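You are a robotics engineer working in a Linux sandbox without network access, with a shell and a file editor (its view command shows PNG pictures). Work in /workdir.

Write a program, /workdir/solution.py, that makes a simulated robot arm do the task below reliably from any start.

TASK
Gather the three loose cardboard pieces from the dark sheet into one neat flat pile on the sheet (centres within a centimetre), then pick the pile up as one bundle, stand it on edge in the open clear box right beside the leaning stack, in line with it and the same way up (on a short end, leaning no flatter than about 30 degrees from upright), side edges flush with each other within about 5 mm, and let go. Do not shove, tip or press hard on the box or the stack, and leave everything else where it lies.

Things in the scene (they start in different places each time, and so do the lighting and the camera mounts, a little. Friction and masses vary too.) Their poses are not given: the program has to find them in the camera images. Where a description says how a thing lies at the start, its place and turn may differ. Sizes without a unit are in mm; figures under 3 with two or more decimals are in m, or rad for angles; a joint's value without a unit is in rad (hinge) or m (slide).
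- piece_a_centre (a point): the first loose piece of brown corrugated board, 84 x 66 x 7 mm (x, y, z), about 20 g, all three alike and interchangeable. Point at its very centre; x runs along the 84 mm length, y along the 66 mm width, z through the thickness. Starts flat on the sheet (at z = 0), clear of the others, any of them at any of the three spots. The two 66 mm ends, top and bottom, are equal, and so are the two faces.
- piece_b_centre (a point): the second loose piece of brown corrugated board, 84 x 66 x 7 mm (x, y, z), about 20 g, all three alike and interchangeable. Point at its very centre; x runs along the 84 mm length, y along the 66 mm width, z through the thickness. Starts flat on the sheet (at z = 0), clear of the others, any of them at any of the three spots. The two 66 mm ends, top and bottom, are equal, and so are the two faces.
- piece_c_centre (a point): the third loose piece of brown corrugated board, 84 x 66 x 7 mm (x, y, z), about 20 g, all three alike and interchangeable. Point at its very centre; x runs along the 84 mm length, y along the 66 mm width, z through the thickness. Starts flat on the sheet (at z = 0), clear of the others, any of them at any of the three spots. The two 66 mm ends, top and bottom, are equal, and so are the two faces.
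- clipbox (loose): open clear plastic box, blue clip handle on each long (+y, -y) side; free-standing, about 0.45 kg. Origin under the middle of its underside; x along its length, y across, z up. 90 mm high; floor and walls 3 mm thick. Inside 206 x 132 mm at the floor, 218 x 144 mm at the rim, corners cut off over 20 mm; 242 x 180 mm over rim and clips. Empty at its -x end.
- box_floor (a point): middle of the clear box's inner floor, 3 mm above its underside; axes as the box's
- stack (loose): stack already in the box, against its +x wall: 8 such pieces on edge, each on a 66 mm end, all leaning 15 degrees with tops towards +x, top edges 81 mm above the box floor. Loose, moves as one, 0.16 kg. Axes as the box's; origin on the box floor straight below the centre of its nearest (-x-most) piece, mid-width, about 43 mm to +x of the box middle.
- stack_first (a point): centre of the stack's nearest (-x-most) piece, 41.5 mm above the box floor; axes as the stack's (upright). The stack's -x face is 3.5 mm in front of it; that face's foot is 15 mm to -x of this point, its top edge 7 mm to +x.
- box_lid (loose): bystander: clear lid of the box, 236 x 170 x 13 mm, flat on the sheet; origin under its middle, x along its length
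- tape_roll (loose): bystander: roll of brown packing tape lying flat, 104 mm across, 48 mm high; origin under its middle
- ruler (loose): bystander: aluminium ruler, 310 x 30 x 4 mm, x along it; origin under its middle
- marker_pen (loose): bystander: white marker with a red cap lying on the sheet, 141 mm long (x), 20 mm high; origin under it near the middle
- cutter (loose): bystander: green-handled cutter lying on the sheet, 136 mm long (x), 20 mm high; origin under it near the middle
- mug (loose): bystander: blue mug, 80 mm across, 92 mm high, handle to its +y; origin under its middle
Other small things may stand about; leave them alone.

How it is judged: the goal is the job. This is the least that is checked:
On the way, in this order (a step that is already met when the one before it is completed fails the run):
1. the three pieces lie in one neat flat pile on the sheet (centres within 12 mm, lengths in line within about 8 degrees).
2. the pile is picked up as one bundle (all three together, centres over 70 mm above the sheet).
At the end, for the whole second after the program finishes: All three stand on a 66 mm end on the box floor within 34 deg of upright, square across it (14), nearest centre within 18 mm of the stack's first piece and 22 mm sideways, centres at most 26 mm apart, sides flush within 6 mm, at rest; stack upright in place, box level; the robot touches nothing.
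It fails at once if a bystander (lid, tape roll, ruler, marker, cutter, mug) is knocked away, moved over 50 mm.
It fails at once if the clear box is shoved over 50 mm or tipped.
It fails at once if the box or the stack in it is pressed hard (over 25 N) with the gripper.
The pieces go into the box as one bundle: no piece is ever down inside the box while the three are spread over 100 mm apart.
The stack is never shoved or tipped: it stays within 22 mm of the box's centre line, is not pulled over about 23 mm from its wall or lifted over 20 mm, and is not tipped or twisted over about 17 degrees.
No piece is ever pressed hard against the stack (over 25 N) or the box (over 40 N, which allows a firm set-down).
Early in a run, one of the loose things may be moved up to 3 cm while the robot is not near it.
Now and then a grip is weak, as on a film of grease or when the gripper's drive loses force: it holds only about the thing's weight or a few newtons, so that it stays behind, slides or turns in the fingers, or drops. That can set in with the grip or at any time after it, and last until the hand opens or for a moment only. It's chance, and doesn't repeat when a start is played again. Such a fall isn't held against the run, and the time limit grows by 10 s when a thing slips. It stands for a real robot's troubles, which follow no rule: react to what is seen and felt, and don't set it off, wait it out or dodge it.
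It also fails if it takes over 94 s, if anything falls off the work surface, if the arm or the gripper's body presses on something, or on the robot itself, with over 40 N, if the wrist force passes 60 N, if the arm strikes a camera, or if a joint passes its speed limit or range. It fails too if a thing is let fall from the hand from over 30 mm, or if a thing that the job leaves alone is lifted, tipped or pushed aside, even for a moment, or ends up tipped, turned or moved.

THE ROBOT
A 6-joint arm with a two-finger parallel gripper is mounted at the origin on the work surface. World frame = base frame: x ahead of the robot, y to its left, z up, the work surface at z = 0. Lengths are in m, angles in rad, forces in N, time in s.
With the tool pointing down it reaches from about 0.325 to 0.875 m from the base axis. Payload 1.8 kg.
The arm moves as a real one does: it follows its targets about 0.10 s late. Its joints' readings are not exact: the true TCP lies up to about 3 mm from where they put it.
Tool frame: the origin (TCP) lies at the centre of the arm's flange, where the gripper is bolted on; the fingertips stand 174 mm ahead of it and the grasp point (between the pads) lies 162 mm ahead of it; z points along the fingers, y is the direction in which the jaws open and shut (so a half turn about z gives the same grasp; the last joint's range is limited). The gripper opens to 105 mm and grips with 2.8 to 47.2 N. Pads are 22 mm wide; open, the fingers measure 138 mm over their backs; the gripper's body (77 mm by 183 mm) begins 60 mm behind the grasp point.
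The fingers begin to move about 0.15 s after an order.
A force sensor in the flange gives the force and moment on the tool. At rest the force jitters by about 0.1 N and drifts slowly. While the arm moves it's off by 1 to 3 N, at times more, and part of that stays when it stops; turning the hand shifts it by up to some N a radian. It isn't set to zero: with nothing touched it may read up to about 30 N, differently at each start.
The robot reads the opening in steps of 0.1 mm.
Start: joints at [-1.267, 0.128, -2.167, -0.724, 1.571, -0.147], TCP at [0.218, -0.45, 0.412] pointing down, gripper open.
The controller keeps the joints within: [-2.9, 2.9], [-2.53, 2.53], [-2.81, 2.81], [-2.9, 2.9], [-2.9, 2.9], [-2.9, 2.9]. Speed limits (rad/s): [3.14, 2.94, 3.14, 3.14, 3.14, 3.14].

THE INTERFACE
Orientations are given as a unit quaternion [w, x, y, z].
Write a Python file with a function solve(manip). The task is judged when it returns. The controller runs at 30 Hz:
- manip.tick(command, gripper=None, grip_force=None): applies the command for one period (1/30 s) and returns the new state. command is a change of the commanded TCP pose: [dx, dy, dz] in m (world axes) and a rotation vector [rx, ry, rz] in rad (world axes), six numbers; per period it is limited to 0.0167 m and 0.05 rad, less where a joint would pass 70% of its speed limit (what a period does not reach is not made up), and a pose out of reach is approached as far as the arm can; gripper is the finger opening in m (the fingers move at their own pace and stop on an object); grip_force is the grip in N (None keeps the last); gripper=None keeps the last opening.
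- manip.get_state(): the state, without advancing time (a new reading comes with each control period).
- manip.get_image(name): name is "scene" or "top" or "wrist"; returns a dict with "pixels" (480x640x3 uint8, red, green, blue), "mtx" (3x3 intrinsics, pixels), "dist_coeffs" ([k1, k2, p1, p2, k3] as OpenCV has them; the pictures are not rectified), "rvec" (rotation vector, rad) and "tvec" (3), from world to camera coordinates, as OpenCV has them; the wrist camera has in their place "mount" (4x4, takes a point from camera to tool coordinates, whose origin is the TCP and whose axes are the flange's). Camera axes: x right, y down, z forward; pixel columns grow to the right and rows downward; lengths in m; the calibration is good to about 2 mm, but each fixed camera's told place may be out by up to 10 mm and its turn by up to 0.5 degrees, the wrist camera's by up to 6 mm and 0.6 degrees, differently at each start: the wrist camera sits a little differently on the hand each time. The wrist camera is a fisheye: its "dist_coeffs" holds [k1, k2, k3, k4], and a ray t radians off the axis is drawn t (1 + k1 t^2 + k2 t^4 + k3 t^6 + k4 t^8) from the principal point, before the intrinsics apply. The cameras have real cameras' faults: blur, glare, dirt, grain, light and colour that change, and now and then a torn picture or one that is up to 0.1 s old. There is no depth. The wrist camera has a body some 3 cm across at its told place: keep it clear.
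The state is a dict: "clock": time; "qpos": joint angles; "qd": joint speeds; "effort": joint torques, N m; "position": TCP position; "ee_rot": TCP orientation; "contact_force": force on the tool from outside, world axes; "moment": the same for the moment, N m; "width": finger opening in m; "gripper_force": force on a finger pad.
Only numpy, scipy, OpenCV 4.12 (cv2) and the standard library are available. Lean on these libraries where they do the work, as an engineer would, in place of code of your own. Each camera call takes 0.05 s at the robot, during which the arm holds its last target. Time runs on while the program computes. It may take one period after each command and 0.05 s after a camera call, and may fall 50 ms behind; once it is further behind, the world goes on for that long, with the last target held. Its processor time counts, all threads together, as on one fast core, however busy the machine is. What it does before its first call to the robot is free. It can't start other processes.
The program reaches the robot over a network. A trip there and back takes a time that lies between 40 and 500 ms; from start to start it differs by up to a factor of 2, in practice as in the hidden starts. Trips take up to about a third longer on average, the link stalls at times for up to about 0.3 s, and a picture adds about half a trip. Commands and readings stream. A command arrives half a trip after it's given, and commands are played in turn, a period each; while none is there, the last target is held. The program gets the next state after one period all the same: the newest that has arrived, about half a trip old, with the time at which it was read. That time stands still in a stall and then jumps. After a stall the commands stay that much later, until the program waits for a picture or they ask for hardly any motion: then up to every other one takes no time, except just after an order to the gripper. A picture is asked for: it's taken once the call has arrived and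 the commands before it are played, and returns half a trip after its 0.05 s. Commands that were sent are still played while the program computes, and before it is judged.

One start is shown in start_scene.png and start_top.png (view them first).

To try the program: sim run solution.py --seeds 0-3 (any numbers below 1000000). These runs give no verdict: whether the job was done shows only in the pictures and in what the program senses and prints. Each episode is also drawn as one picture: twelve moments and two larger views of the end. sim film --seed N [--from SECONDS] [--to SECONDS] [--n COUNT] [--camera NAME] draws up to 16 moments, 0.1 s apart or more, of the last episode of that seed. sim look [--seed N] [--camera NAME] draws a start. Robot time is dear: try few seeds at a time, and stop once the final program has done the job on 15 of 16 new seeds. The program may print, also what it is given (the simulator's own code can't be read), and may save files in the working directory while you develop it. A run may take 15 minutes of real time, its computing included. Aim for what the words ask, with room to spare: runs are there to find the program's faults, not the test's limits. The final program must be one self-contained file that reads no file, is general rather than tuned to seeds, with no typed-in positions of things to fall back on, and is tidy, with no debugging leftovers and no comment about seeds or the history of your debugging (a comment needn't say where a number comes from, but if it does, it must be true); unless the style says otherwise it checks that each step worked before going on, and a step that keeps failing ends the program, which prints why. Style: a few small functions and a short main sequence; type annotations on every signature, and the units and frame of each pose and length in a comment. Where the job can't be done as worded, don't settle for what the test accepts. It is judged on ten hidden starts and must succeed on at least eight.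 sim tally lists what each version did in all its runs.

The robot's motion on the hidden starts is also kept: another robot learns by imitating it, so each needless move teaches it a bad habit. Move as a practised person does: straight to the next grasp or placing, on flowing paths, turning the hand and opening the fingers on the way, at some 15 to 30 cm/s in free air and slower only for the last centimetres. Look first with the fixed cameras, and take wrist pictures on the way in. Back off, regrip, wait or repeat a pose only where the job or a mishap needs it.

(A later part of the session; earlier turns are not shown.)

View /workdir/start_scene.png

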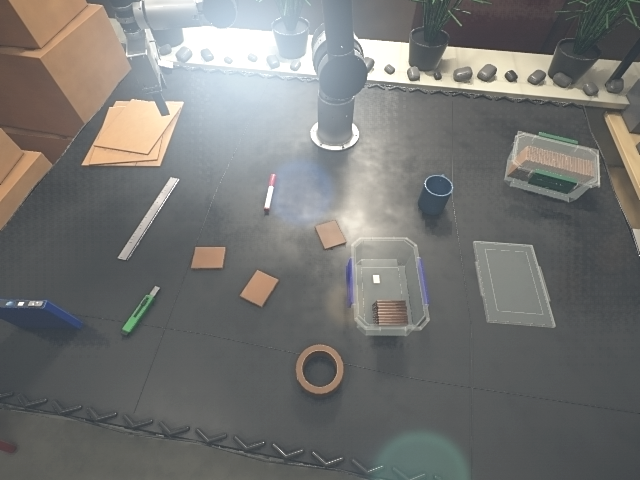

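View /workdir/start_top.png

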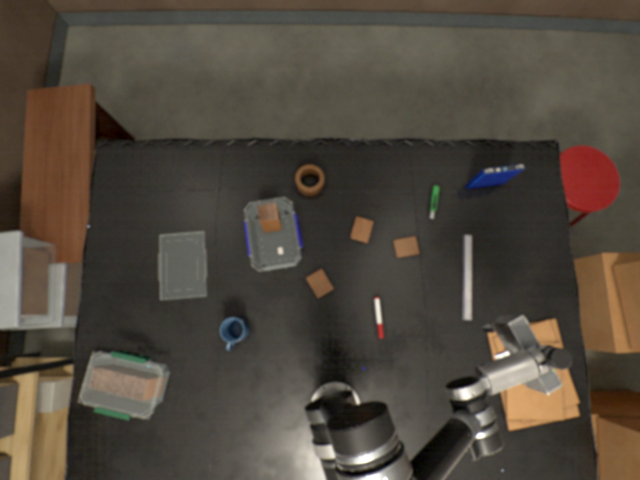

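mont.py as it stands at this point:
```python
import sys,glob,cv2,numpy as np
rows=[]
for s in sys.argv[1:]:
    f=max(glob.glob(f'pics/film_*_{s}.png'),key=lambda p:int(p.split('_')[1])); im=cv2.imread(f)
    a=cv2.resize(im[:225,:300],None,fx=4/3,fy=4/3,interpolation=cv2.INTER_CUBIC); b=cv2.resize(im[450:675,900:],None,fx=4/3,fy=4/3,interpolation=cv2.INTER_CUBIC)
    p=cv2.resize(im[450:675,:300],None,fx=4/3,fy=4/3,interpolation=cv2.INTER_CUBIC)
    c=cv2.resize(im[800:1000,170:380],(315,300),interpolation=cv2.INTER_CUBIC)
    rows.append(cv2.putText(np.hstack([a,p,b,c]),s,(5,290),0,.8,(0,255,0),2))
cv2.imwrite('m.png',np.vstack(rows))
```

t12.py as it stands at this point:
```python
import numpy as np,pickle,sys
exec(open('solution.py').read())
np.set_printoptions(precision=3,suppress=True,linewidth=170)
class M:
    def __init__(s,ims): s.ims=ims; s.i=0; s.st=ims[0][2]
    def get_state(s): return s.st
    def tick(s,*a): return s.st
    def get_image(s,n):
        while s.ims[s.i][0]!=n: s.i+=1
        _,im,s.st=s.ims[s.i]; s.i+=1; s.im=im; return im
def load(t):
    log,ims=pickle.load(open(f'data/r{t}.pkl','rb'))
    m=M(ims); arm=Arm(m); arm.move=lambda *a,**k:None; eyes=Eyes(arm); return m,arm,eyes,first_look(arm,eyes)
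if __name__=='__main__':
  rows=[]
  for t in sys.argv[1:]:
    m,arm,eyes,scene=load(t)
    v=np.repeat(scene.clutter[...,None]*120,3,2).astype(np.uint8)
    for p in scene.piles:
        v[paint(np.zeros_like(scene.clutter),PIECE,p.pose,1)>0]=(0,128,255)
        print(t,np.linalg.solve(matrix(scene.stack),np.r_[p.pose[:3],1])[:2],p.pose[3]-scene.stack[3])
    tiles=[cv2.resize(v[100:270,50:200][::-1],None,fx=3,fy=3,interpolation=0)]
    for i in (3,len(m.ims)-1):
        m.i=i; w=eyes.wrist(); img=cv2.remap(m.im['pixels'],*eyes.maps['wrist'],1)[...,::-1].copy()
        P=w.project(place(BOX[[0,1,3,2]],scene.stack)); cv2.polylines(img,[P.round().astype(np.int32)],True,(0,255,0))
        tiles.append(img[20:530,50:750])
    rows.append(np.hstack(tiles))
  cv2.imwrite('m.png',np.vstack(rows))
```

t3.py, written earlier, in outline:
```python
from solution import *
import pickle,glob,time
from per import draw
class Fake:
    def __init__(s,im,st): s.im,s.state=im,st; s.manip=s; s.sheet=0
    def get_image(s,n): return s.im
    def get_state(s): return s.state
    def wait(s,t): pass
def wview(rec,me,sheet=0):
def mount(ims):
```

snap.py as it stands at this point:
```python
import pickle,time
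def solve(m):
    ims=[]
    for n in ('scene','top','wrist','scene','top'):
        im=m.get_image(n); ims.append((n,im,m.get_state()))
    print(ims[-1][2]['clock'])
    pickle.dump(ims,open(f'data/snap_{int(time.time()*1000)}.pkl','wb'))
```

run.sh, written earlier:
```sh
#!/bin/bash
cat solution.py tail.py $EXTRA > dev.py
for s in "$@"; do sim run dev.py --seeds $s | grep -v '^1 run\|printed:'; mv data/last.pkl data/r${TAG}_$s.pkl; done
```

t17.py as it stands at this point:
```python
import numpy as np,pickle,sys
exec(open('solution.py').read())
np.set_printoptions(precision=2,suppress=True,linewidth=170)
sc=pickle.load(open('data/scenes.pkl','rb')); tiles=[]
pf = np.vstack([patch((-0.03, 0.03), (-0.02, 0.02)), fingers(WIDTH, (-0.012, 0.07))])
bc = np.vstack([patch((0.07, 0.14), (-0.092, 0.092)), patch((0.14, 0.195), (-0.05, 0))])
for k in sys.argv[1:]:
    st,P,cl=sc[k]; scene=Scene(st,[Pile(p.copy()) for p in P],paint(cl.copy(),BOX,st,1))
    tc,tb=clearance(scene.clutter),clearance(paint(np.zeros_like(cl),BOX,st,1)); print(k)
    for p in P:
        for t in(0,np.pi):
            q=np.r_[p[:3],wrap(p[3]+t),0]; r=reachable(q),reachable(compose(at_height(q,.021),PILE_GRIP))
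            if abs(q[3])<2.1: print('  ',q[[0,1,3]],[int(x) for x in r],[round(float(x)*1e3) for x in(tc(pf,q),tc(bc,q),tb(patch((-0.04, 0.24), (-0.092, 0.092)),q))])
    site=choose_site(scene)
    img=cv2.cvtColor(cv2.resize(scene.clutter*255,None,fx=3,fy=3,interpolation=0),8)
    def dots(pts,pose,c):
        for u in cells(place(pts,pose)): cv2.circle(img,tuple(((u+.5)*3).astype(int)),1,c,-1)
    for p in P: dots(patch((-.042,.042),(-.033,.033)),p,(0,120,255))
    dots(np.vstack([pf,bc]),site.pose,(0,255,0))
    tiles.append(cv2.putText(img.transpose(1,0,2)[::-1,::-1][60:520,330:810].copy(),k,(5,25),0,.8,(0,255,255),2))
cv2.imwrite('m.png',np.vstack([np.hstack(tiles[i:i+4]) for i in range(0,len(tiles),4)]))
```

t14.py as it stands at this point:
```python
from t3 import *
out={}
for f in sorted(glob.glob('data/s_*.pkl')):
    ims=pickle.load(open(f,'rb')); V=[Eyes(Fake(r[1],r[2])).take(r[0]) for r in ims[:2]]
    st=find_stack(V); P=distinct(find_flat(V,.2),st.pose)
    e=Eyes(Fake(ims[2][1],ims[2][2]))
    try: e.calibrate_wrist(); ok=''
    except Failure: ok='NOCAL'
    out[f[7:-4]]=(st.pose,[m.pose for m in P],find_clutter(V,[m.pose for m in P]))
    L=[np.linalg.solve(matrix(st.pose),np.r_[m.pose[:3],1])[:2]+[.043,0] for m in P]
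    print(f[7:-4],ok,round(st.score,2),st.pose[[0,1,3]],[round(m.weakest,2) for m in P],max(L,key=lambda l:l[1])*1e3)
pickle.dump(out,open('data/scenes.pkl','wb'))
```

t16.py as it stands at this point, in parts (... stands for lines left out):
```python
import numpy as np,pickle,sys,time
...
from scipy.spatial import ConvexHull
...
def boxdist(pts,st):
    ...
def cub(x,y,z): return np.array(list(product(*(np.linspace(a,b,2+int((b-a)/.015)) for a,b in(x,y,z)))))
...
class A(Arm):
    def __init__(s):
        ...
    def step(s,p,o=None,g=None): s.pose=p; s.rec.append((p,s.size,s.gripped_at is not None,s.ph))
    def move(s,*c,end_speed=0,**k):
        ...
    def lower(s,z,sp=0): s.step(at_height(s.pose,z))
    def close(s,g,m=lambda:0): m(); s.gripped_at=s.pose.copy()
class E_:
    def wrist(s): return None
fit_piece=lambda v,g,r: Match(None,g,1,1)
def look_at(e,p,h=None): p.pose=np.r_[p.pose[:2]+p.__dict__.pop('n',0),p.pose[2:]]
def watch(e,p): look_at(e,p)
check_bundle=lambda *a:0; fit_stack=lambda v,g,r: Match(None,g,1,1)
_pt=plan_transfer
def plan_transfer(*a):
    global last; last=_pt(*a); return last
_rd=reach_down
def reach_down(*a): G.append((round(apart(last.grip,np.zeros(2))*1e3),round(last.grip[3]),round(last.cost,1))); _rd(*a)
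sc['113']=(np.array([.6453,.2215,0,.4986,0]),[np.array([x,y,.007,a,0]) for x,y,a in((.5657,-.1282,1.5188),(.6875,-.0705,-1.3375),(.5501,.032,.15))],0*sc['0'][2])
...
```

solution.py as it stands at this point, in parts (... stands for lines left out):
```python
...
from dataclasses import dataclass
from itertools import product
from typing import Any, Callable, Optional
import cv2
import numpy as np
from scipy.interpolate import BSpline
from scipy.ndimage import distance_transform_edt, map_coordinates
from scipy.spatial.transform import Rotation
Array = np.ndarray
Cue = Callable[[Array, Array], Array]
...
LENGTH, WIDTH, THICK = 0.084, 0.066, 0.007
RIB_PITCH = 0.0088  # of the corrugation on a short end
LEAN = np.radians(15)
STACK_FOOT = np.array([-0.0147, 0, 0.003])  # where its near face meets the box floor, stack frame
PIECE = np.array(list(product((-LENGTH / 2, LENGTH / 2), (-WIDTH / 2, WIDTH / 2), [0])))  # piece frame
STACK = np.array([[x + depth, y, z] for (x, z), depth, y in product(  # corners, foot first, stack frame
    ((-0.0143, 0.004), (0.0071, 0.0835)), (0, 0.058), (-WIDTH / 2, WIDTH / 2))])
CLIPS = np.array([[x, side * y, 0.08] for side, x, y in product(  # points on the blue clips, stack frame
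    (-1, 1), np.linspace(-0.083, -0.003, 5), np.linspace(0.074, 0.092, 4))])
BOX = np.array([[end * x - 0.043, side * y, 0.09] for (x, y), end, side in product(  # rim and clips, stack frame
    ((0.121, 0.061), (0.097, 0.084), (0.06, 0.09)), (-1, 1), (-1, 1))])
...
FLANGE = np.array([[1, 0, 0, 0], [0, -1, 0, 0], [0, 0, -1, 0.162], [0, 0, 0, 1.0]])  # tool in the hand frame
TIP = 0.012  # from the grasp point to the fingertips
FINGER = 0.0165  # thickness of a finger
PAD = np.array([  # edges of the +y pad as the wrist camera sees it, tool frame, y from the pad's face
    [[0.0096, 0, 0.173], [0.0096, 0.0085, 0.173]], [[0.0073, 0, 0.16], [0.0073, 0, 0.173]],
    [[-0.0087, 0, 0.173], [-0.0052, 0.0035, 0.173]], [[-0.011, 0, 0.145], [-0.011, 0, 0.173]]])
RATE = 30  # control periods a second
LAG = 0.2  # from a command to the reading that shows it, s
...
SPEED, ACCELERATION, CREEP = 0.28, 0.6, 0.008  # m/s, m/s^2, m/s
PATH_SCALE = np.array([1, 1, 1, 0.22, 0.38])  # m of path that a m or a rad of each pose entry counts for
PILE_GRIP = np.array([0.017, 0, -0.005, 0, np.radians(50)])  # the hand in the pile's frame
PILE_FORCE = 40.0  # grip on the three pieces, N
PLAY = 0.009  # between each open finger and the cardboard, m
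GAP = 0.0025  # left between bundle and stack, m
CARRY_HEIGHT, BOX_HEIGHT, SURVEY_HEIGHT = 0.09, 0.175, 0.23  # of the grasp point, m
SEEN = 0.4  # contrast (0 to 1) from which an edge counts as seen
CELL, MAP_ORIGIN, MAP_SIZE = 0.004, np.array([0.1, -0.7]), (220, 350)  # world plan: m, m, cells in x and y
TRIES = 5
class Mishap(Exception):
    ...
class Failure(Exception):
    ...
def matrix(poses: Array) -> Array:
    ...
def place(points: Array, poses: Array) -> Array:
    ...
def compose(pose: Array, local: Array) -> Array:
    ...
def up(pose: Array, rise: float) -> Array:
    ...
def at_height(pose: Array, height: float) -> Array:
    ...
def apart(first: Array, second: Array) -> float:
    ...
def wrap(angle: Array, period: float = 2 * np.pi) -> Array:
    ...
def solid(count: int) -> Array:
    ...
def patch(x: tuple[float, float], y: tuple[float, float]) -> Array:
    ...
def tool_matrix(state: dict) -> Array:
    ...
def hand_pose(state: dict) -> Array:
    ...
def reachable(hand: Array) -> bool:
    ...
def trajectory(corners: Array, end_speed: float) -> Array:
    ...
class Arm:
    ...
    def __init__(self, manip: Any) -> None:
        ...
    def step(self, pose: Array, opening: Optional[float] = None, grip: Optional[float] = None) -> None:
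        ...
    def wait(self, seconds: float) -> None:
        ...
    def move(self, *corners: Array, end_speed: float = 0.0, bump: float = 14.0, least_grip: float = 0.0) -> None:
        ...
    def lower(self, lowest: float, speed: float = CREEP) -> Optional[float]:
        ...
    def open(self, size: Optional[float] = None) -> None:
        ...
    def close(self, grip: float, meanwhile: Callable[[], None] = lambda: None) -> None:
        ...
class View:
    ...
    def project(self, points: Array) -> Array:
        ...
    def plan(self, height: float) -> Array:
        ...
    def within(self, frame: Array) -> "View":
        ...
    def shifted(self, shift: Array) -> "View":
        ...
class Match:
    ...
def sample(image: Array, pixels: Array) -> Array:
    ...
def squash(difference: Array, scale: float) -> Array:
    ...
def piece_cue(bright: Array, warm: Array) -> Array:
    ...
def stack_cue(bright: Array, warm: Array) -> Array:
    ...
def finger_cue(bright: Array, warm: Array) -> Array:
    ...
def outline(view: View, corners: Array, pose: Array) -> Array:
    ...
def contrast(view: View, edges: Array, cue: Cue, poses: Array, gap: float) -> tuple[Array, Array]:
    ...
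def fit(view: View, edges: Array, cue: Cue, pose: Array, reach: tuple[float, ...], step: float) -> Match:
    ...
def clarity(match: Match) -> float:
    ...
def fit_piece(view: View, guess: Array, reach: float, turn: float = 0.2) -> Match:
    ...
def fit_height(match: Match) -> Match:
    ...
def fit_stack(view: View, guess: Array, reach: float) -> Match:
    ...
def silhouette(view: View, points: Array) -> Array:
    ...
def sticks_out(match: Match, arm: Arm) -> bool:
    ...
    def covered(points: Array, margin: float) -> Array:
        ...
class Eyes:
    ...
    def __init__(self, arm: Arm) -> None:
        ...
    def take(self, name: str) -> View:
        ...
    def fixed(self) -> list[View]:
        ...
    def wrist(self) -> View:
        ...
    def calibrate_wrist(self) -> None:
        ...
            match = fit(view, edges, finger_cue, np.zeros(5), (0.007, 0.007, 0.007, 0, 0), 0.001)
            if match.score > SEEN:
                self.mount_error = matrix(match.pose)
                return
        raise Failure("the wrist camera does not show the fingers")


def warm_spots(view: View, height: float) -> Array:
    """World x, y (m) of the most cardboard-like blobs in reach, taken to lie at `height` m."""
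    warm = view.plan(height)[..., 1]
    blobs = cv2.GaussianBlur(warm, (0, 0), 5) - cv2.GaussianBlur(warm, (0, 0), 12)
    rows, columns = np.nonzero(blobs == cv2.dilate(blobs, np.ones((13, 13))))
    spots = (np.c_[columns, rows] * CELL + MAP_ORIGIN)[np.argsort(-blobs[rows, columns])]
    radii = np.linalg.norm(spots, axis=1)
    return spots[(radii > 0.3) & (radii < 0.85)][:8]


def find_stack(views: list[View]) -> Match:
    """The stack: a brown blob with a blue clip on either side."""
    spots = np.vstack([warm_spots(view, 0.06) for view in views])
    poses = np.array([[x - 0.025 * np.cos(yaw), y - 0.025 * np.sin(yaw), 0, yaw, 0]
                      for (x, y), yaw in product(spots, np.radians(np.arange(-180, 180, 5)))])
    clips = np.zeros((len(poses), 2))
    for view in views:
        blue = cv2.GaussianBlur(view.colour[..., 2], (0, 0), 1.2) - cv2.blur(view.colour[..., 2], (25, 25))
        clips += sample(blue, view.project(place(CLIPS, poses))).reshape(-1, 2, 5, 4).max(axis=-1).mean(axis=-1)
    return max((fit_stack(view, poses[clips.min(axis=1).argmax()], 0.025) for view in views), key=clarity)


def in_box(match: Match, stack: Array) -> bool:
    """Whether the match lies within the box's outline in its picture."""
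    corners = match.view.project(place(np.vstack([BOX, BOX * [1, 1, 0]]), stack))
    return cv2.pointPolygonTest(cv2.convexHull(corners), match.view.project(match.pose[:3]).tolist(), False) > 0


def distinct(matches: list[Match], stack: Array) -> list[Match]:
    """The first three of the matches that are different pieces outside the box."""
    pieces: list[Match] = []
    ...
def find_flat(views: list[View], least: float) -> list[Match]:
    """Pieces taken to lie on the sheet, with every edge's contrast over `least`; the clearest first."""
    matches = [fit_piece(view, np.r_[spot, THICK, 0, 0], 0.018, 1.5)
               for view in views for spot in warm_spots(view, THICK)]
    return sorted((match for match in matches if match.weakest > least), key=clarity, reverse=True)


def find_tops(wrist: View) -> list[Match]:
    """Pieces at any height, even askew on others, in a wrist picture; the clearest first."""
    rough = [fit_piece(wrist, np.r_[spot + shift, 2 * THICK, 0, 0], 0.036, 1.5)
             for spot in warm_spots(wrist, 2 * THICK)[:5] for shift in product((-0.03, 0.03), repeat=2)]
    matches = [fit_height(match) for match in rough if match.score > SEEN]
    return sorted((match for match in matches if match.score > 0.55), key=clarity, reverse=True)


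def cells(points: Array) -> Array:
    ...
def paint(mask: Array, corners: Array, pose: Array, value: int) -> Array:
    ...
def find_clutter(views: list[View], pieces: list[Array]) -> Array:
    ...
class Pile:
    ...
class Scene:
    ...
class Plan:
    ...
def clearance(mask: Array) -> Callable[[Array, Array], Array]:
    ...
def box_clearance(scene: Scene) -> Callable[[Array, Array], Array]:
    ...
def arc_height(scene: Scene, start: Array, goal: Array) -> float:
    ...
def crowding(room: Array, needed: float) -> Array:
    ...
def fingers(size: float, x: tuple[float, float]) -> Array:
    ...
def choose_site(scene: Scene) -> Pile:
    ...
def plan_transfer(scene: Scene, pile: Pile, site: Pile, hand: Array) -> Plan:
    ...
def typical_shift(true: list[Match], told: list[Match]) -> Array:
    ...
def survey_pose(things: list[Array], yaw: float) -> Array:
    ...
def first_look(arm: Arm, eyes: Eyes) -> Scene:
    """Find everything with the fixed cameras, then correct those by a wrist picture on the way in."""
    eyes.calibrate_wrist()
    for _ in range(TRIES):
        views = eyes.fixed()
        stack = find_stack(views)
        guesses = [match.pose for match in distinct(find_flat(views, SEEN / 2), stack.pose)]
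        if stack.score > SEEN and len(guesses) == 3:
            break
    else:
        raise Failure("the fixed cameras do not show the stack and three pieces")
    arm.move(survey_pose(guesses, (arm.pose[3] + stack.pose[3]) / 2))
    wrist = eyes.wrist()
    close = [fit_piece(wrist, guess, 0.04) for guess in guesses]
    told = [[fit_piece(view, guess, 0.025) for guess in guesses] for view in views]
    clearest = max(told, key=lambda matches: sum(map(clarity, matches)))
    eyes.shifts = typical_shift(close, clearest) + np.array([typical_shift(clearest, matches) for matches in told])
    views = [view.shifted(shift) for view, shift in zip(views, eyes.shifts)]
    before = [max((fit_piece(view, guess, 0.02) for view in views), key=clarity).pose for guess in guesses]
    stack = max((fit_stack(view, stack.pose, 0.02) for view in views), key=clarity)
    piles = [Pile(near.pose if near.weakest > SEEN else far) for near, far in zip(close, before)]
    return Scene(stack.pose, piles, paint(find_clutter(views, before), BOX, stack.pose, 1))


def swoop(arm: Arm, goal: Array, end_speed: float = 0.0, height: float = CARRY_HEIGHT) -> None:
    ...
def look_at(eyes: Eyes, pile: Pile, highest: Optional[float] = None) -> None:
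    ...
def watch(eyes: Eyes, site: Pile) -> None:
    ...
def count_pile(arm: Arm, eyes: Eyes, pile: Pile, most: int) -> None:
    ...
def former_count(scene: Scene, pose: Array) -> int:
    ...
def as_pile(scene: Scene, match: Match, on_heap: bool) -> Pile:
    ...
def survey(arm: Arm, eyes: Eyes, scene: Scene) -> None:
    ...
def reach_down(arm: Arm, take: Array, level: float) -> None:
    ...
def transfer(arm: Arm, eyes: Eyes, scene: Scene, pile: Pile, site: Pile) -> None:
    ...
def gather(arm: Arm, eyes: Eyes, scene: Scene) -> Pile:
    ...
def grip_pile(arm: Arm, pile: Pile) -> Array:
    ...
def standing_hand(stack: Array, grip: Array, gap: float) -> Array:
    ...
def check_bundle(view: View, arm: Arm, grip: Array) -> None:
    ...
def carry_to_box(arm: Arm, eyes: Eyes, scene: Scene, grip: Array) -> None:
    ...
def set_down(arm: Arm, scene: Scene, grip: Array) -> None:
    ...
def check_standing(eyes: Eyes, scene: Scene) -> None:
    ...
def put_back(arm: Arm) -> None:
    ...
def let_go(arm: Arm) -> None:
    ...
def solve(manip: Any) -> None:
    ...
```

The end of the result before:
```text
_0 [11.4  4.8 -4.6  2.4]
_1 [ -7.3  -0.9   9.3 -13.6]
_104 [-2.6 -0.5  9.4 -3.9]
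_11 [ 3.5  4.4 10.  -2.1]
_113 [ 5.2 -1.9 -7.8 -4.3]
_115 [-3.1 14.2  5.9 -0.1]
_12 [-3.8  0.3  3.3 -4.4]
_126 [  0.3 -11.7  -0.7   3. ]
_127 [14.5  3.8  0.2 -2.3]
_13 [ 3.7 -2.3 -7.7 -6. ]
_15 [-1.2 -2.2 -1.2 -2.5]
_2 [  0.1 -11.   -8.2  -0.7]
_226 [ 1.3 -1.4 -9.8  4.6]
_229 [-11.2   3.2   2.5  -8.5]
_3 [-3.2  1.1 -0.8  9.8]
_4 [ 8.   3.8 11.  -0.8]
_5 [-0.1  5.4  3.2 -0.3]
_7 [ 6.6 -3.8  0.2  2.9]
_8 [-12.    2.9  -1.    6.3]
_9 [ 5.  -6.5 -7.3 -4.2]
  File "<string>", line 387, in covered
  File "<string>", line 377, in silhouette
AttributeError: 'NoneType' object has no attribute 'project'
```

```bash
cd /workdir && md5sum solution.py && sim run solution.py --seeds 140-145 | grep -v 'drawn\|printed:' && python mont.py 140 141 142 143 144 145
```

View /workdir/m.png

```text
648c7dd840042ec0c85d24a5e965c5db  solution.py
seed 140: ran (28.7 s, 0.36 s of it while the program computed)
  peaks (forces smoothed over 0.04 s; joint_speed as a share of its limit): {'wrist_N': 16.03, 'joint_speed': 0.43}
    Done: the bundle stands against the stack.
seed 141: ran (37.78 s, 0.42 s of it while the program computed)
  peaks (forces smoothed over 0.04 s; joint_speed as a share of its limit): {'wrist_N': 6.62, 'joint_speed': 0.4}
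    Done: the bundle stands against the stack.
seed 142: ran (30.17 s, 0.35 s of it while the program computed)
  peaks (forces smoothed over 0.04 s; joint_speed as a share of its limit): {'wrist_N': 11.65, 'joint_speed': 0.42}
    Done: the bundle stands against the stack.
seed 143: ran (27.99 s, 0.35 s of it while the program computed)
  peaks (forces smoothed over 0.04 s; joint_speed as a share of its limit): {'wrist_N': 13.97, 'joint_speed': 0.33}
    Done: the bundle stands against the stack.
seed 144: ran (21.72 s, 0.44 s of it while the program computed)
  peaks (forces smoothed over 0.04 s; joint_speed as a share of its limit): {'wrist_N': 18.04, 'joint_speed': 0.44}
    Stopped: a piece lies where the fingers cannot get at it.
seed 145: ran (26.73 s, 0.38 s of it while the program computed)
  peaks (forces smoothed over 0.04 s; joint_speed as a share of its limit): {'wrist_N': 17.38, 'joint_speed': 0.5}
    Done: the bundle stands against the stack.
6 run
```

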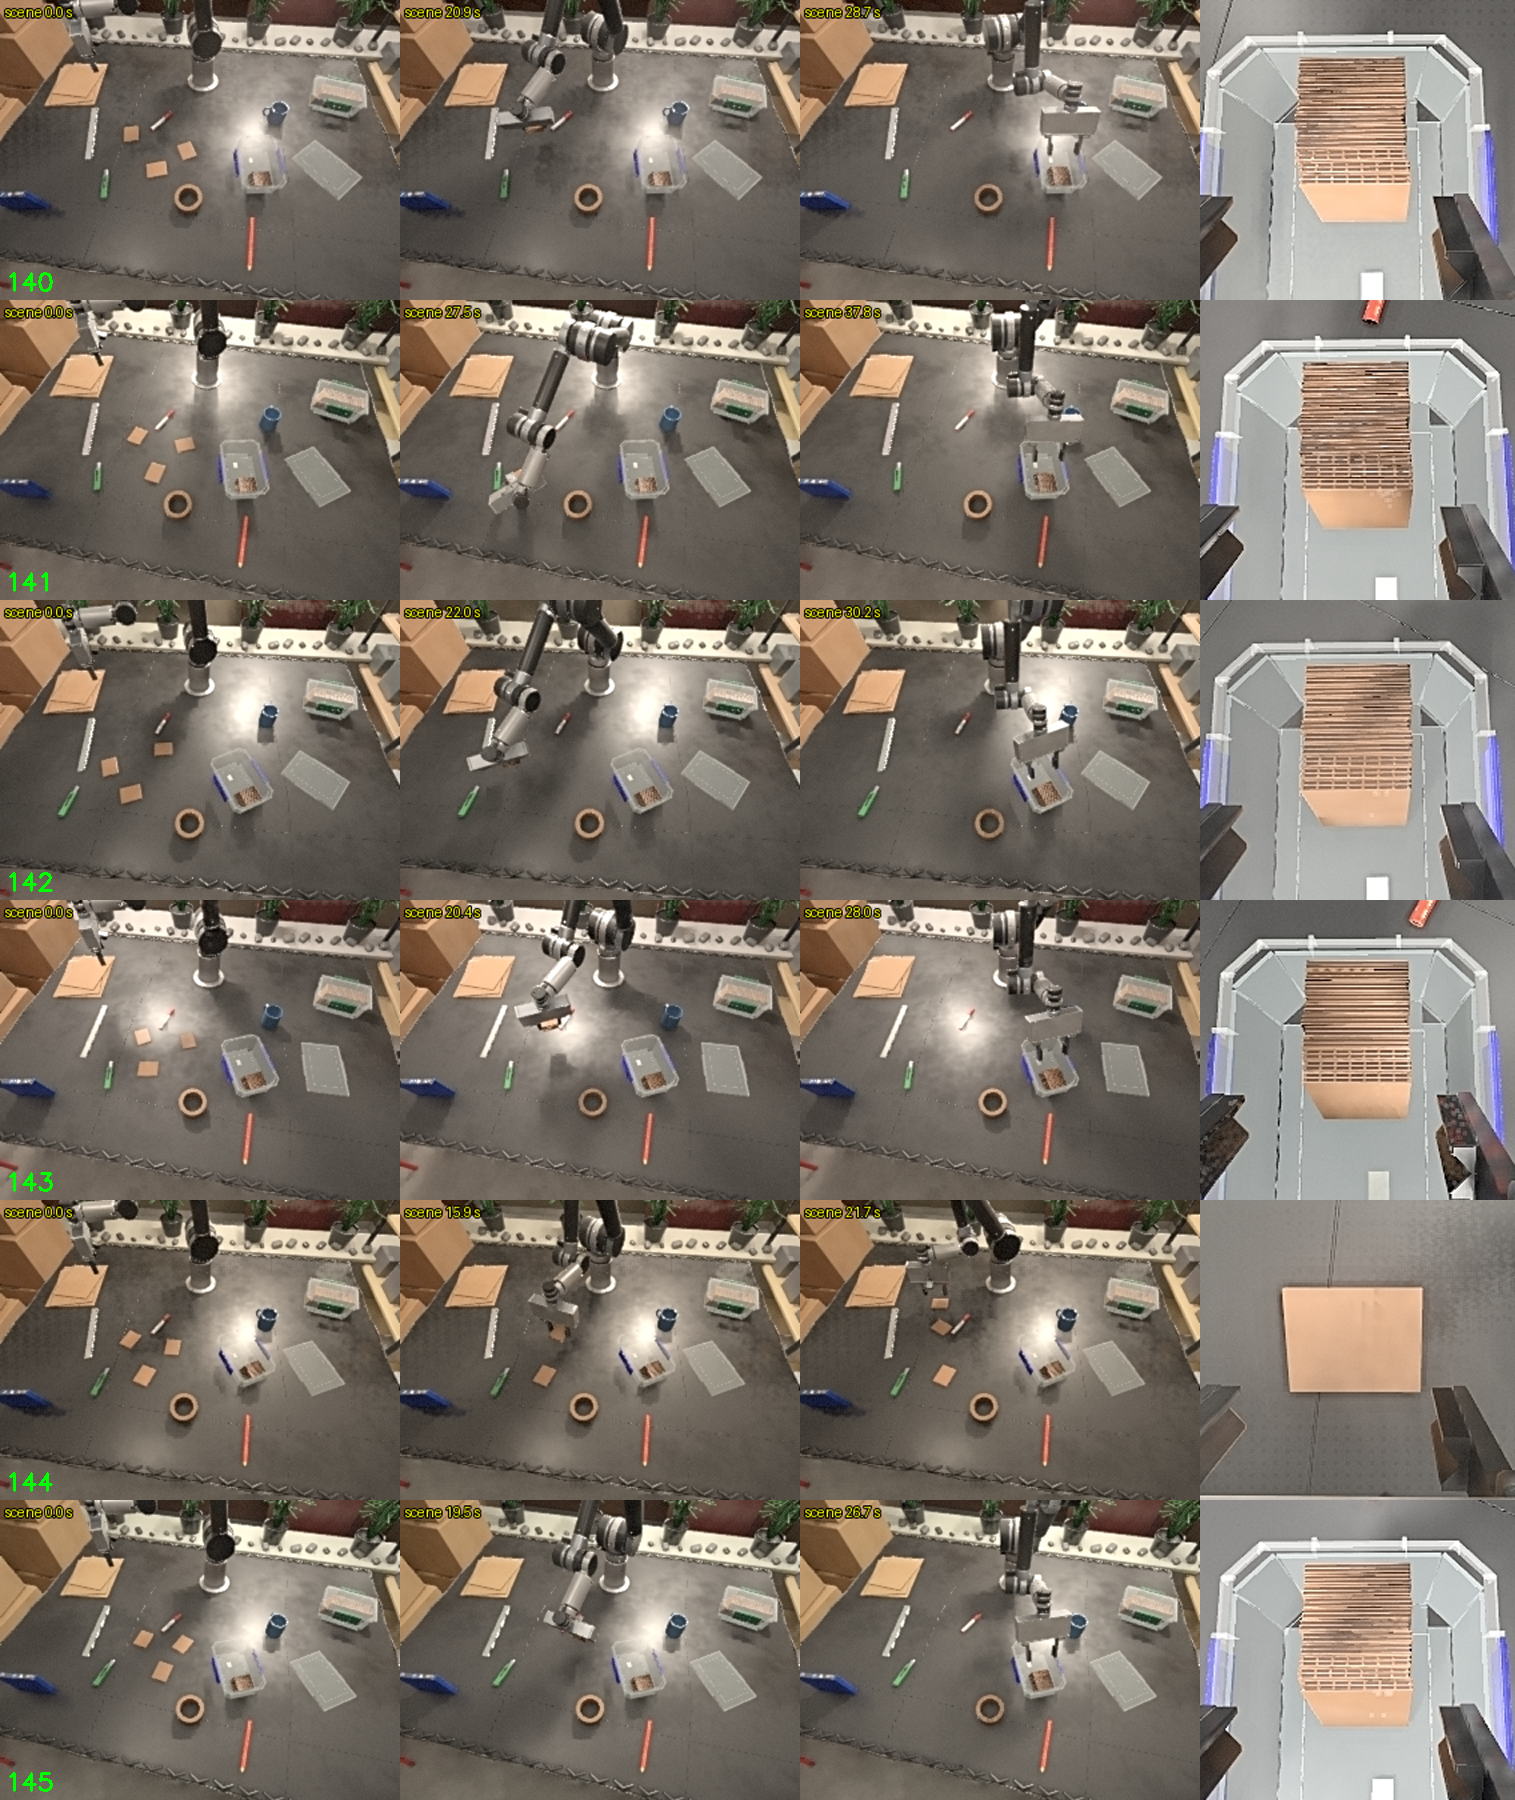

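```bash
cd /workdir && ./run.sh 144 | sed 's/np.float64//g;s/array//g' | grep -v drawn
python - <<'E'
from t12 import *
m,arm,eyes,scene=load('_144')
sc=pickle.load(open('data/scenes.pkl','rb')); sc['144']=(scene.stack,[p.pose for p in scene.piles],scene.clutter); pickle.dump(sc,open('data/scenes.pkl','wb'))
E
python t17.py 144 144 144 144 | head -8
```

View /workdir/m.png

```text
seed 144: ran (21.77 s, 0.52 s of it while the program computed)
  peaks (forces smoothed over 0.04 s; joint_speed as a share of its limit): {'wrist_N': 17.86, 'joint_speed': 0.42}
    0.0-2.3 first_look (([-0.012 , -0.0163,  0.013 , -0.0018]), ([0.0008, 0.    , 0.0081]), ([ 0.6225, -0.1333, -2.0694]), [([ 0.4422, -0.2868, -0.3688]), ([ 0.4615, -0.0792,  0.0187]), ([ 0.2455, -0.7302,  1.5   ])])
    2.3-2.3 choose_site (([ 0.2031, -0.3054, -1.4694]), 0)
    4.2-4.5 look_at [ 0.4429 -0.2844  0.007  -0.3656  0.    ]
    2.3-10.0 transfer (([ 0.2033, -0.3042,  0.007 , -1.4694,  0.    ]), (0.0003))
    10.0-10.0 choose_site (([ 0.3634, -0.2512, -2.0694]), 0)
    12.6-12.9 look_at [ 0.4607 -0.1022  0.007   0.0062  0.    ]
    10.0-18.4 transfer (([ 0.3642, -0.251 ,  0.007 , -2.0694,  0.    ]), (0.0003))
    18.4-18.4 choose_site (([ 0.3642, -0.251 , -2.0694]), 1)
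    20.0-20.4 look_at [ 0.2031 -0.3043  0.007  -1.4694  0.    ]
    Stopped: a piece lies where the fingers cannot get at it.
144
   [ 0.44 -0.29 -0.37] [1, 1] [66, 5, 31]
   [ 0.46 -0.08  0.02] [1, 1] [0, 0, 0]
   [ 0.25 -0.73  1.5 ] [0, 0] [0, 0, 0]
   [ 0.25 -0.73 -1.64] [1, 0] [0, 0, 0]
144
   [ 0.44 -0.29 -0.37] [1, 1] [66, 5, 31]
   [ 0.46 -0.08  0.02] [1, 1] [0, 0, 0]
```

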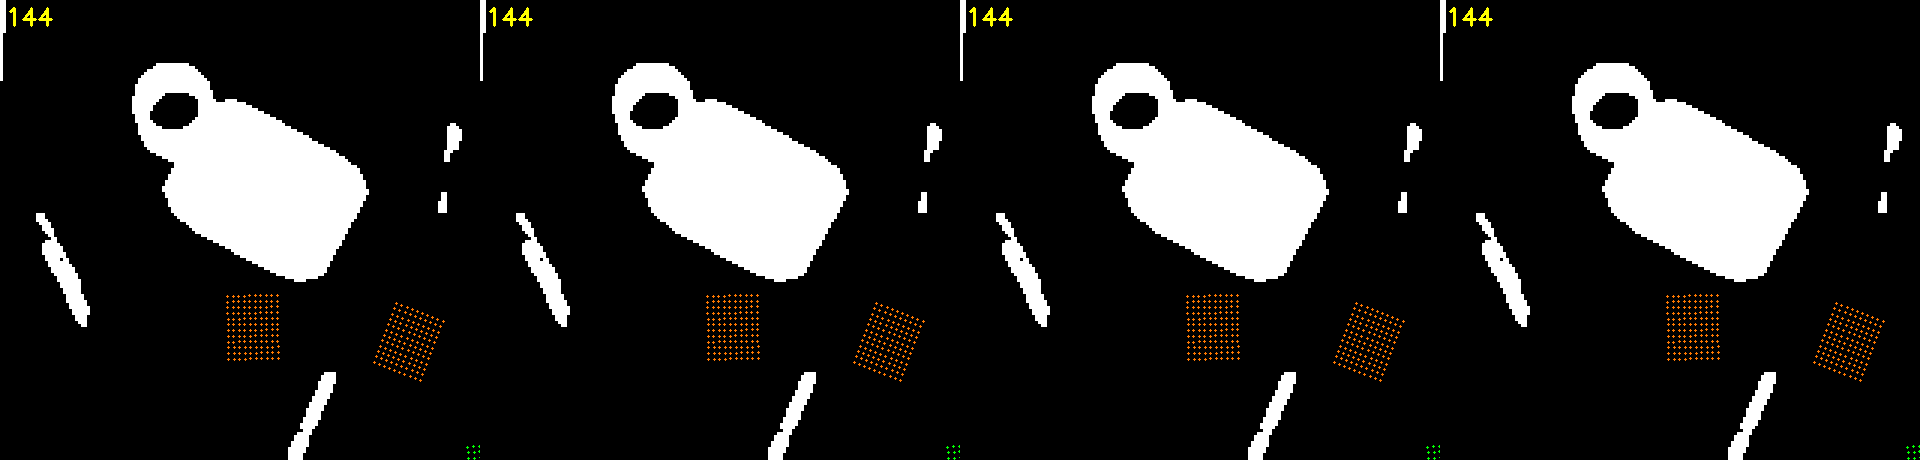

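```bash
cd /workdir && cat > t24.py <<'E'
from t3 import *
def views(f):
    d=pickle.load(open(f,'rb')); ims=d[1] if isinstance(d,tuple) else d
    R=[next(r for r in ims if r[0]==n) for n in('scene','top')]; V=[]
    for r in R:
        e=Eyes(Fake(r[1],r[2])); v=e.take(r[0]); v.px=cv2.remap(r[1]['pixels'],*e.maps[r[0]],1); V.append(v)
    return V
def table(V):
    spots = np.vstack([warm_spots(view, 0.06) for view in V])
    poses = np.array([[x - 0.025 * np.cos(yaw), y - 0.025 * np.sin(yaw), 0, yaw, 0] for (x, y), yaw in product(spots, np.radians(np.arange(-180, 180, 5)))])
    C=[]
    for view in V:
        blue = cv2.GaussianBlur(view.colour[..., 2], (0, 0), 1.2) - cv2.blur(view.colour[..., 2], (25, 25))
        C.append(sample(blue, view.project(place(CLIPS, poses))).reshape(-1, 2, 5, 4).max(axis=-1).mean(axis=-1))
    return spots,poses,np.array(C)
if __name__=='__main__':
    V=views('data/r_144.pkl'); spots,poses,C=table(V); s=C.sum(0).min(1).reshape(len(spots),-1)
    for i,sp in enumerate(spots): k=i*72+s[i].argmax(); print(sp,poses[k,3].round(2),C[:,k].ravel())
    cv2.imwrite('m.png',np.hstack([cv2.resize(v.px[100:460,180:620,::-1],None,fx=2,fy=2) for v in V]))
E
python t24.py
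```

View /workdir/m.png

```text
[ 0.49 -0.25] -0.52 [-0.04  3.06  5.98  3.74]
[ 0.66 -0.14] 0.17 [2.01 3.85 2.62 2.12]
[ 0.51 -0.05] 2.01 [4.96 3.63 3.53 2.78]
[ 0.28 -0.52] -1.75 [5.75 6.29 1.68 1.43]
[ 0.31 -0.7 ] 2.44 [3.26 1.35 1.59 4.24]
[0.1 0.7] -2.27 [3.11 5.39 4.23 4.61]
[0.1 0.6] -1.75 [4.61 6.99 4.89 5.95]
[0.73 0.01] 2.27 [3.2  6.07 2.63 2.29]
[ 0.6  -0.16] -2.09 [7.23 9.26 2.99 0.6 ]
[ 0.24 -0.7 ] 1.31 [1.43 5.76 4.85 7.86]
[ 0.42 -0.27] -2.09 [-0.09  6.41  3.26  1.51]
[ 0.44 -0.07] 2.79 [7.18 4.09 1.1  1.38]
[ 0.2  -0.54] 0.87 [-0.34 14.1   7.96  3.32]
[0.74 0.26] 1.13 [0.32 3.92 2.41 2.39]
[0.76 0.02] 0.09 [3.44 1.53 1.68 4.53]
[0.68 0.03] 2.53 [5.62 7.39 3.5  2.39]
```

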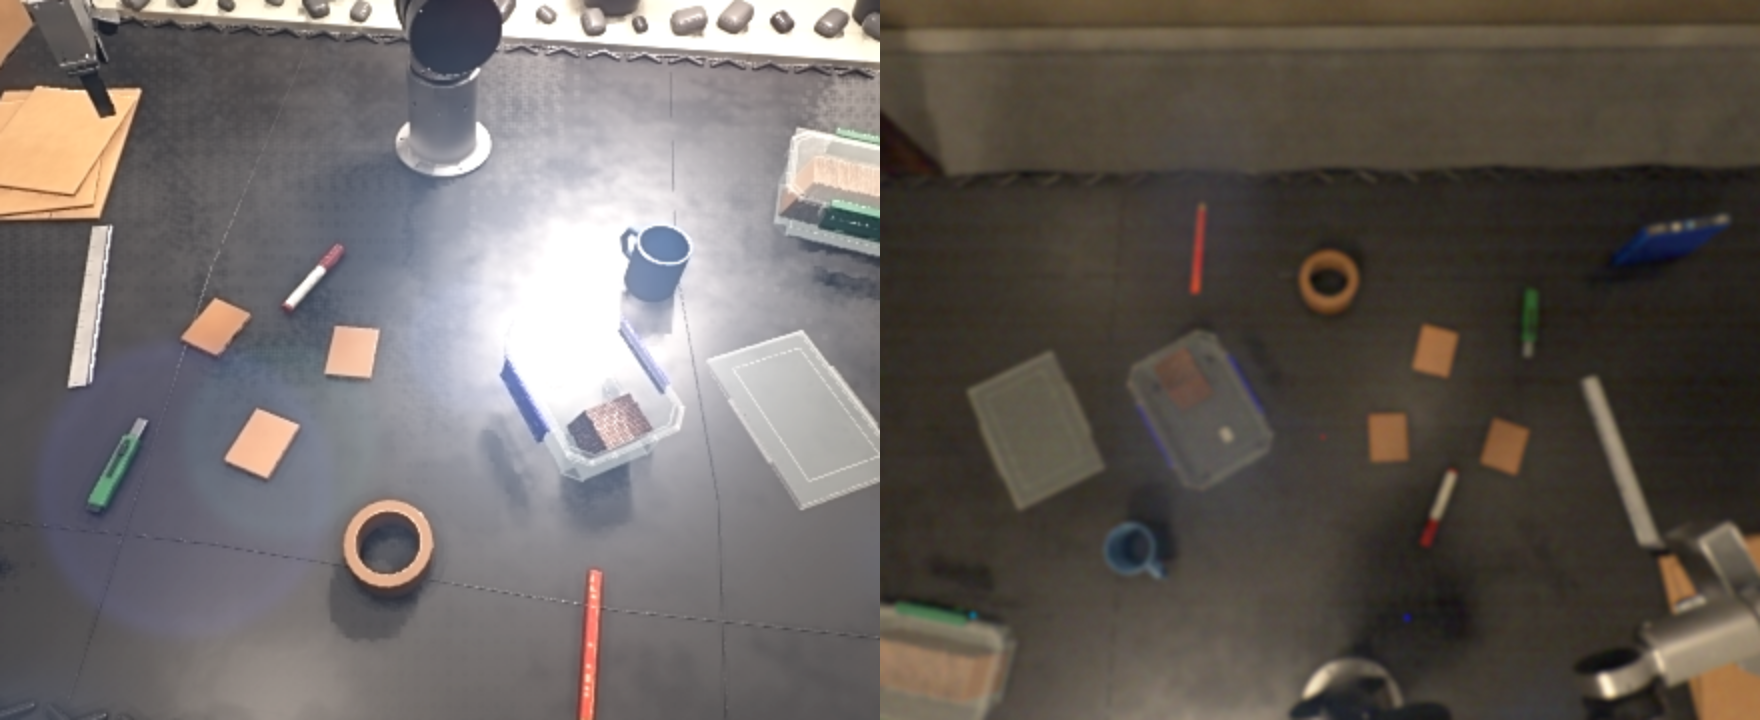

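```bash
cd /workdir && python - <<'E'
s=open('solution.py').read()
def rep(a,b):
    global s
    assert s.count(a)==1,a
    s=s.replace(a,b)
rep('''def warm_spots(view: View, height: float) -> Array:
    """World x, y (m) of the most''','''def warm_spots(view: View, height: float, count: int) -> Array:
    """World x, y (m) of the `count` most''')
rep("(radii < 0.85)][:8]","(radii < 0.85)][:count]")
rep("warm_spots(view, 0.06)","warm_spots(view, 0.06, 25)")
rep("warm_spots(view, THICK)]","warm_spots(view, THICK, 8)]")
rep("warm_spots(wrist, 2 * THICK)[:5]","warm_spots(wrist, 2 * THICK, 5)")
open('solution.py','w').write(s)
E
sed -i 's/warm_spots(view, 0.06)/warm_spots(view, 0.06, 25)/' t24.py
cat > t25.py <<'E'
from t24 import *
cv2.setNumThreads(1); rows=[]
for f in sorted(glob.glob('data/s_*.pkl')+glob.glob('data/r_1??.pkl')):
    V=views(f); spots,poses,C=table(V); s=C.sum(0).min(1); k=s.argmax(); far=np.linalg.norm(poses[:,:2]-poses[k,:2],axis=1)>.06
    flip=~far&(np.abs(wrap(poses[:,3]-poses[k,3]))>.6)
    rank=[int(np.argmin(d)) if d.min()<.05 else -1 for v in V for d in[np.linalg.norm(warm_spots(v,.06,99)-poses[k,:2],axis=1)]]
    t0=time.process_time(); st=find_stack(V); dt=time.process_time()-t0
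    P=distinct(find_flat(V,.2),st.pose); allp=find_flat(V,.2)
    other=max([m.weakest for m in allp if not in_box(m,st.pose) and all(apart(m.pose,p.pose)>.055 for p in P)],default=0)
    prank=max(min(int(np.argmin(d)) if d.min()<.03 else 99 for v in V for d in[np.linalg.norm(warm_spots(v,THICK,99)-p.pose[:2],axis=1)]) for p in P)
    rows.append((round(float(s[k]/max(s[far].max(),s[flip].max())),2),f[5:-4],round(float(s[k]),1),round(float(s[far].max()),1),round(float(s[flip].max()),1),rank,round(st.score,2),st.pose[[0,1,3]],round(dt,2),'piece',round(P[-1].weakest,2),round(other,2),prank))
for r in sorted(rows,key=lambda r:r[0])[:12]: print(*r)
print('min clip',min(r[2] for r in rows),'max false',max(r[3] for r in rows),'worst rank',sorted(min(x if x>=0 else 99 for x in r[5]) for r in rows)[-6:])
print('piece margin',sorted((round(r[10]-r[11],2),r[1]) for r in rows)[:5],'piece rank',sorted(r[12] for r in rows)[-5:])
E
python t25.py
```

```text
1.02 s_241 72.5 71.3 26.6 [4, 3] 0.67 [0.6  0.28 0.54] 0.04 piece 0.73 0.27 1
1.03 r_127 43.2 42.0 19.3 [6, 7] 0.48 [0.55 0.19 0.39] 0.05 piece 0.71 0 2
1.07 s_230 91.6 85.4 37.9 [3, 3] 0.71 [0.65 0.19 0.26] 0.05 piece 0.78 0.3 1
1.08 s_220 84.8 78.8 8.9 [3, 1] 0.65 [0.65 0.23 0.52] 0.05 piece 0.79 0.41 2
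1.15 r_126 97.8 85.2 13.7 [0, 0] 0.73 [0.61 0.15 0.14] 0.05 piece 0.7 0 4
1.15 s_225 80.1 69.5 3.0 [2, 4] 0.65 [0.53 0.2  0.54] 0.05 piece 0.8 0.26 1
1.16 s_215 58.8 50.9 25.4 [-1, 2] 0.69 [0.61 0.33 0.56] 0.05 piece 0.75 0.23 1
1.27 r_104 78.2 61.7 44.5 [4, 4] 0.67 [0.61 0.25 0.22] 0.05 piece 0.74 0.35 2
1.3 r_144 35.6 27.5 6.1 [8, 9] 0.46 [0.55 0.28 0.51] 0.05 piece 0.78 0.28 1
1.3 s_2 107.8 83.0 9.6 [4, 1] 0.73 [0.6  0.24 0.59] 0.05 piece 0.74 0.3 2
1.3 s_3 89.5 68.6 6.4 [3, 0] 0.74 [0.57 0.35 0.22] 0.05 piece 0.76 0.31 2
1.33 s_221 68.3 51.6 4.1 [3, 4] 0.58 [0.58 0.24 0.13] 0.05 piece 0.78 0 2
min clip 35.6 max false 85.4 worst rank [3, 3, 4, 4, 6, 8]
piece margin [(0.15, 's_247'), (0.25, 's_7'), (0.3, 's_219'), (0.35, 's_222'), (0.36, 's_208')] piece rank [3, 3, 4, 4, 4]
```

```bash
cd /workdir && python - <<'E'
s=open('solution.py').read()
i=s.index('def find_stack'); j=s.index('def in_box')
s=s[:i]+'''def find_stack(views: list[View]) -> Match:
    """The stack: a brown blob with a blue clip on either side and the box's empty end before it."""
    spots = np.vstack([warm_spots(view, 0.06, 25) for view in views])
    poses = np.array([[x - 0.025 * np.cos(yaw), y - 0.025 * np.sin(yaw), 0, yaw, 0]
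                      for (x, y), yaw in product(spots, np.radians(np.arange(-180, 180, 5)))])
    ends = np.array([[0.025, 0, 0.06], [-0.111, 0, 0.06]])  # full and empty, stack frame
    clips, brown = np.zeros((len(poses), 2)), np.zeros((len(poses), 2))
    for view in views:
        blue = cv2.GaussianBlur(view.colour[..., 2], (0, 0), 1.2) - cv2.blur(view.colour[..., 2], (25, 25))
        clips += sample(blue, view.project(place(CLIPS, poses))).reshape(-1, 2, 5, 4).max(axis=-1).mean(axis=-1)
        brown += sample(cv2.blur(view.colour[..., 1], (11, 11)), view.project(place(ends, poses)))
    scores = clips.min(axis=1) * np.clip((brown[:, 0] - brown[:, 1]) / 30, 0, 1)
    return max((fit_stack(view, poses[scores.argmax()], 0.025) for view in views), key=clarity)


'''+s[j:]
open('solution.py','w').write(s)
t=open('t25.py').read()
t=t.replace("s=C.sum(0).min(1);","b=sum(sample(cv2.blur(v.colour[...,1],(11,11)),v.project(place(np.array([[0.025, 0, 0.06], [-0.111, 0, 0.06]]),poses))) for v in V); b=b[:,0]-b[:,1]; s=C.sum(0).min(1)*np.clip(b/30,0,1);").replace("round(dt,2),'piece'","(round(float(b[k])),np.linalg.solve(matrix(st.pose),np.r_[poses[far][s[far].argmax(),:3],1])[:2]),'piece'")
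t+="\nold=pickle.load(open('data/scenes.pkl','rb')); print('vs old',max(np.abs(r[7]-old[r[1][2:]][0][[0,1,3]]).max() for r in rows if r[1][0]=='s'),'least brown',sorted(r[8][0] for r in rows)[:5])"
open('t25.py','w').write(t)
E
python t25.py; awk 'length>120' solution.py
```

```text
2.77 r_144 35.6 12.9 5.3 [8, 9] 0.46 [0.55 0.28 0.51] (49, array([-0.86, -0.56])) piece 0.78 0.28 1
3.42 s_209 51.9 10.0 15.2 [3, 3] 0.69 [0.57 0.26 0.49] (92, array([-0.07, -0.16])) piece 0.8 0 2
3.59 s_210 52.0 11.0 14.5 [2, 6] 0.63 [0.6  0.27 0.47] (80, array([-0.88, -0.63])) piece 0.72 0.28 1
3.77 s_244 56.4 14.9 8.9 [37, 3] 0.68 [0.66 0.2  0.36] (78, array([-0.  , -0.14])) piece 0.76 0.3 2
3.89 s_229 70.2 18.1 11.1 [-1, 2] 0.73 [0.6  0.24 0.45] (114, array([ 0.03, -0.2 ])) piece 0.79 0.34 1
4.41 s_202 92.7 21.0 12.6 [4, 0] 0.72 [0.65 0.25 0.16] (131, array([-0.09, -0.2 ])) piece 0.73 0.28 2
4.58 s_234 40.4 8.8 7.0 [6, 2] 0.58 [0.56 0.35 0.11] (68, array([-0.58, -0.85])) piece 0.71 0.29 1
4.71 s_215 58.8 12.5 9.0 [-1, 2] 0.69 [0.61 0.33 0.56] (87, array([-0.26,  0.51])) piece 0.75 0.23 1
4.86 s_220 84.8 17.4 8.9 [3, 1] 0.65 [0.65 0.23 0.52] (94, array([ 0.03, -0.17])) piece 0.79 0.41 2
4.92 s_9 71.8 14.6 13.6 [7, 0] 0.64 [0.64 0.3  0.45] (91, array([-0.44, -0.48])) piece 0.8 0.27 2
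5.0 s_233 63.6 12.7 6.8 [-1, 2] 0.72 [0.56 0.31 0.29] (116, array([-0.73, -0.86])) piece 0.79 0.39 1
5.11 s_6 81.9 16.0 11.3 [2, 2] 0.71 [0.6  0.25 0.21] (108, array([ 0.03, -0.21])) piece 0.78 0.25 1
min clip 35.6 max false 21.0 worst rank [3, 3, 4, 4, 6, 8]
piece margin [(0.15, 's_247'), (0.25, 's_7'), (0.3, 's_219'), (0.35, 's_222'), (0.36, 's_208')] piece rank [3, 3, 4, 4, 4]
vs old 0.025000000000000022 least brown [49, 57, 68, 73, 78]
```

```bash
cd /workdir && sed -i 's/if stack.score > SEEN and len(guesses) == 3:/if stack.score > 0.75 * SEEN and len(guesses) == 3:/' solution.py && rm -f data/snap_*; for s in $(seq 300 379); do sim run snap.py --seeds $s >/dev/null; mv data/snap_*.pkl data/s_$s.pkl; done
cat > t26.py <<'E'
from t24 import *
out={};R=[]
for f in sorted(glob.glob('data/s_*.pkl')):
    ims=pickle.load(open(f,'rb')); V=views(f); k=f[7:-4]
    st=find_stack(V); allp=find_flat(V,.2); M=distinct(allp,st.pose); P=[m.pose for m in M]
    other=max([m.weakest for m in allp if not in_box(m,st.pose) and all(apart(m.pose,p)>.055 for p in P)],default=0)
    V2=[Eyes(Fake(r[1],r[2])).take(r[0]) for r in ims[3:5]]; st2=find_stack(V2); P2=[m.pose for m in distinct(find_flat(V2,.2),st2.pose)]
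    e=Eyes(Fake(ims[2][1],ims[2][2]))
    try: e.calibrate_wrist(); cal=np.abs(e.mount_error[:3,3]).max()
    except Failure: cal=9
    rep=max(min(apart(a,b) for b in P2) for a in P)
    if len(P)<3 or M[-1].weakest-other<.2 or st.score<.5 or not -.05<st.pose[3]<.7 or cal>.0095 or rep>.03 or apart(st.pose,st2.pose)>.03: print(k,len(P),round(M[-1].weakest,2),round(other,2),round(st.score,2),st.pose[[0,1,3]],round(cal,4),round(rep,3))
    F=[[fit_piece(v,p,.025) for p in P] for v in V]; d=typical_shift(*F); V=[V[0].shifted(-d/2),V[1].shifted(d/2)]
    P=[max((fit_piece(v,p,.02) for v in V),key=clarity).pose for p in P]; st=max((fit_stack(v,st.pose,.02) for v in V),key=clarity)
    out[k]=(st.pose,P,find_clutter(V,P))
pickle.dump(out,open('data/scenes.pkl','wb')); print(len(out))
E
python t26.py; sed -i 's/^check_bundle=lambda \*a:0;/sticks_out=check_bundle=lambda *a:0;/' t16.py; python t16.py | sed 's/np.float64//g'
```

```text
247 3 0.47 0.32 0.6 [0.6  0.16 0.26] 0.0038 0.0
144
356 0 FAIL there is no room on the sheet to pick up a pile
356 1 FAIL there is no room on the sheet to pick up a pile
356 2 FAIL there is no room on the sheet to pick up a pile
356 3 FAIL there is no room on the sheet to pick up a pile
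357 0 FAIL there is no room on the sheet to pick up a pile
357 2 FAIL there is no room on the sheet to pick up a pile
113 0 20 ('gather', (0.016), False) [(0, 0, (0.1)), (12, 2, (4.0))]
115 0 17 ('gather', (0.016), False) [(0, 0, (0.1)), (0, -2, (2.9))]
555 slid 41 extra 108 17.92622950819672
```

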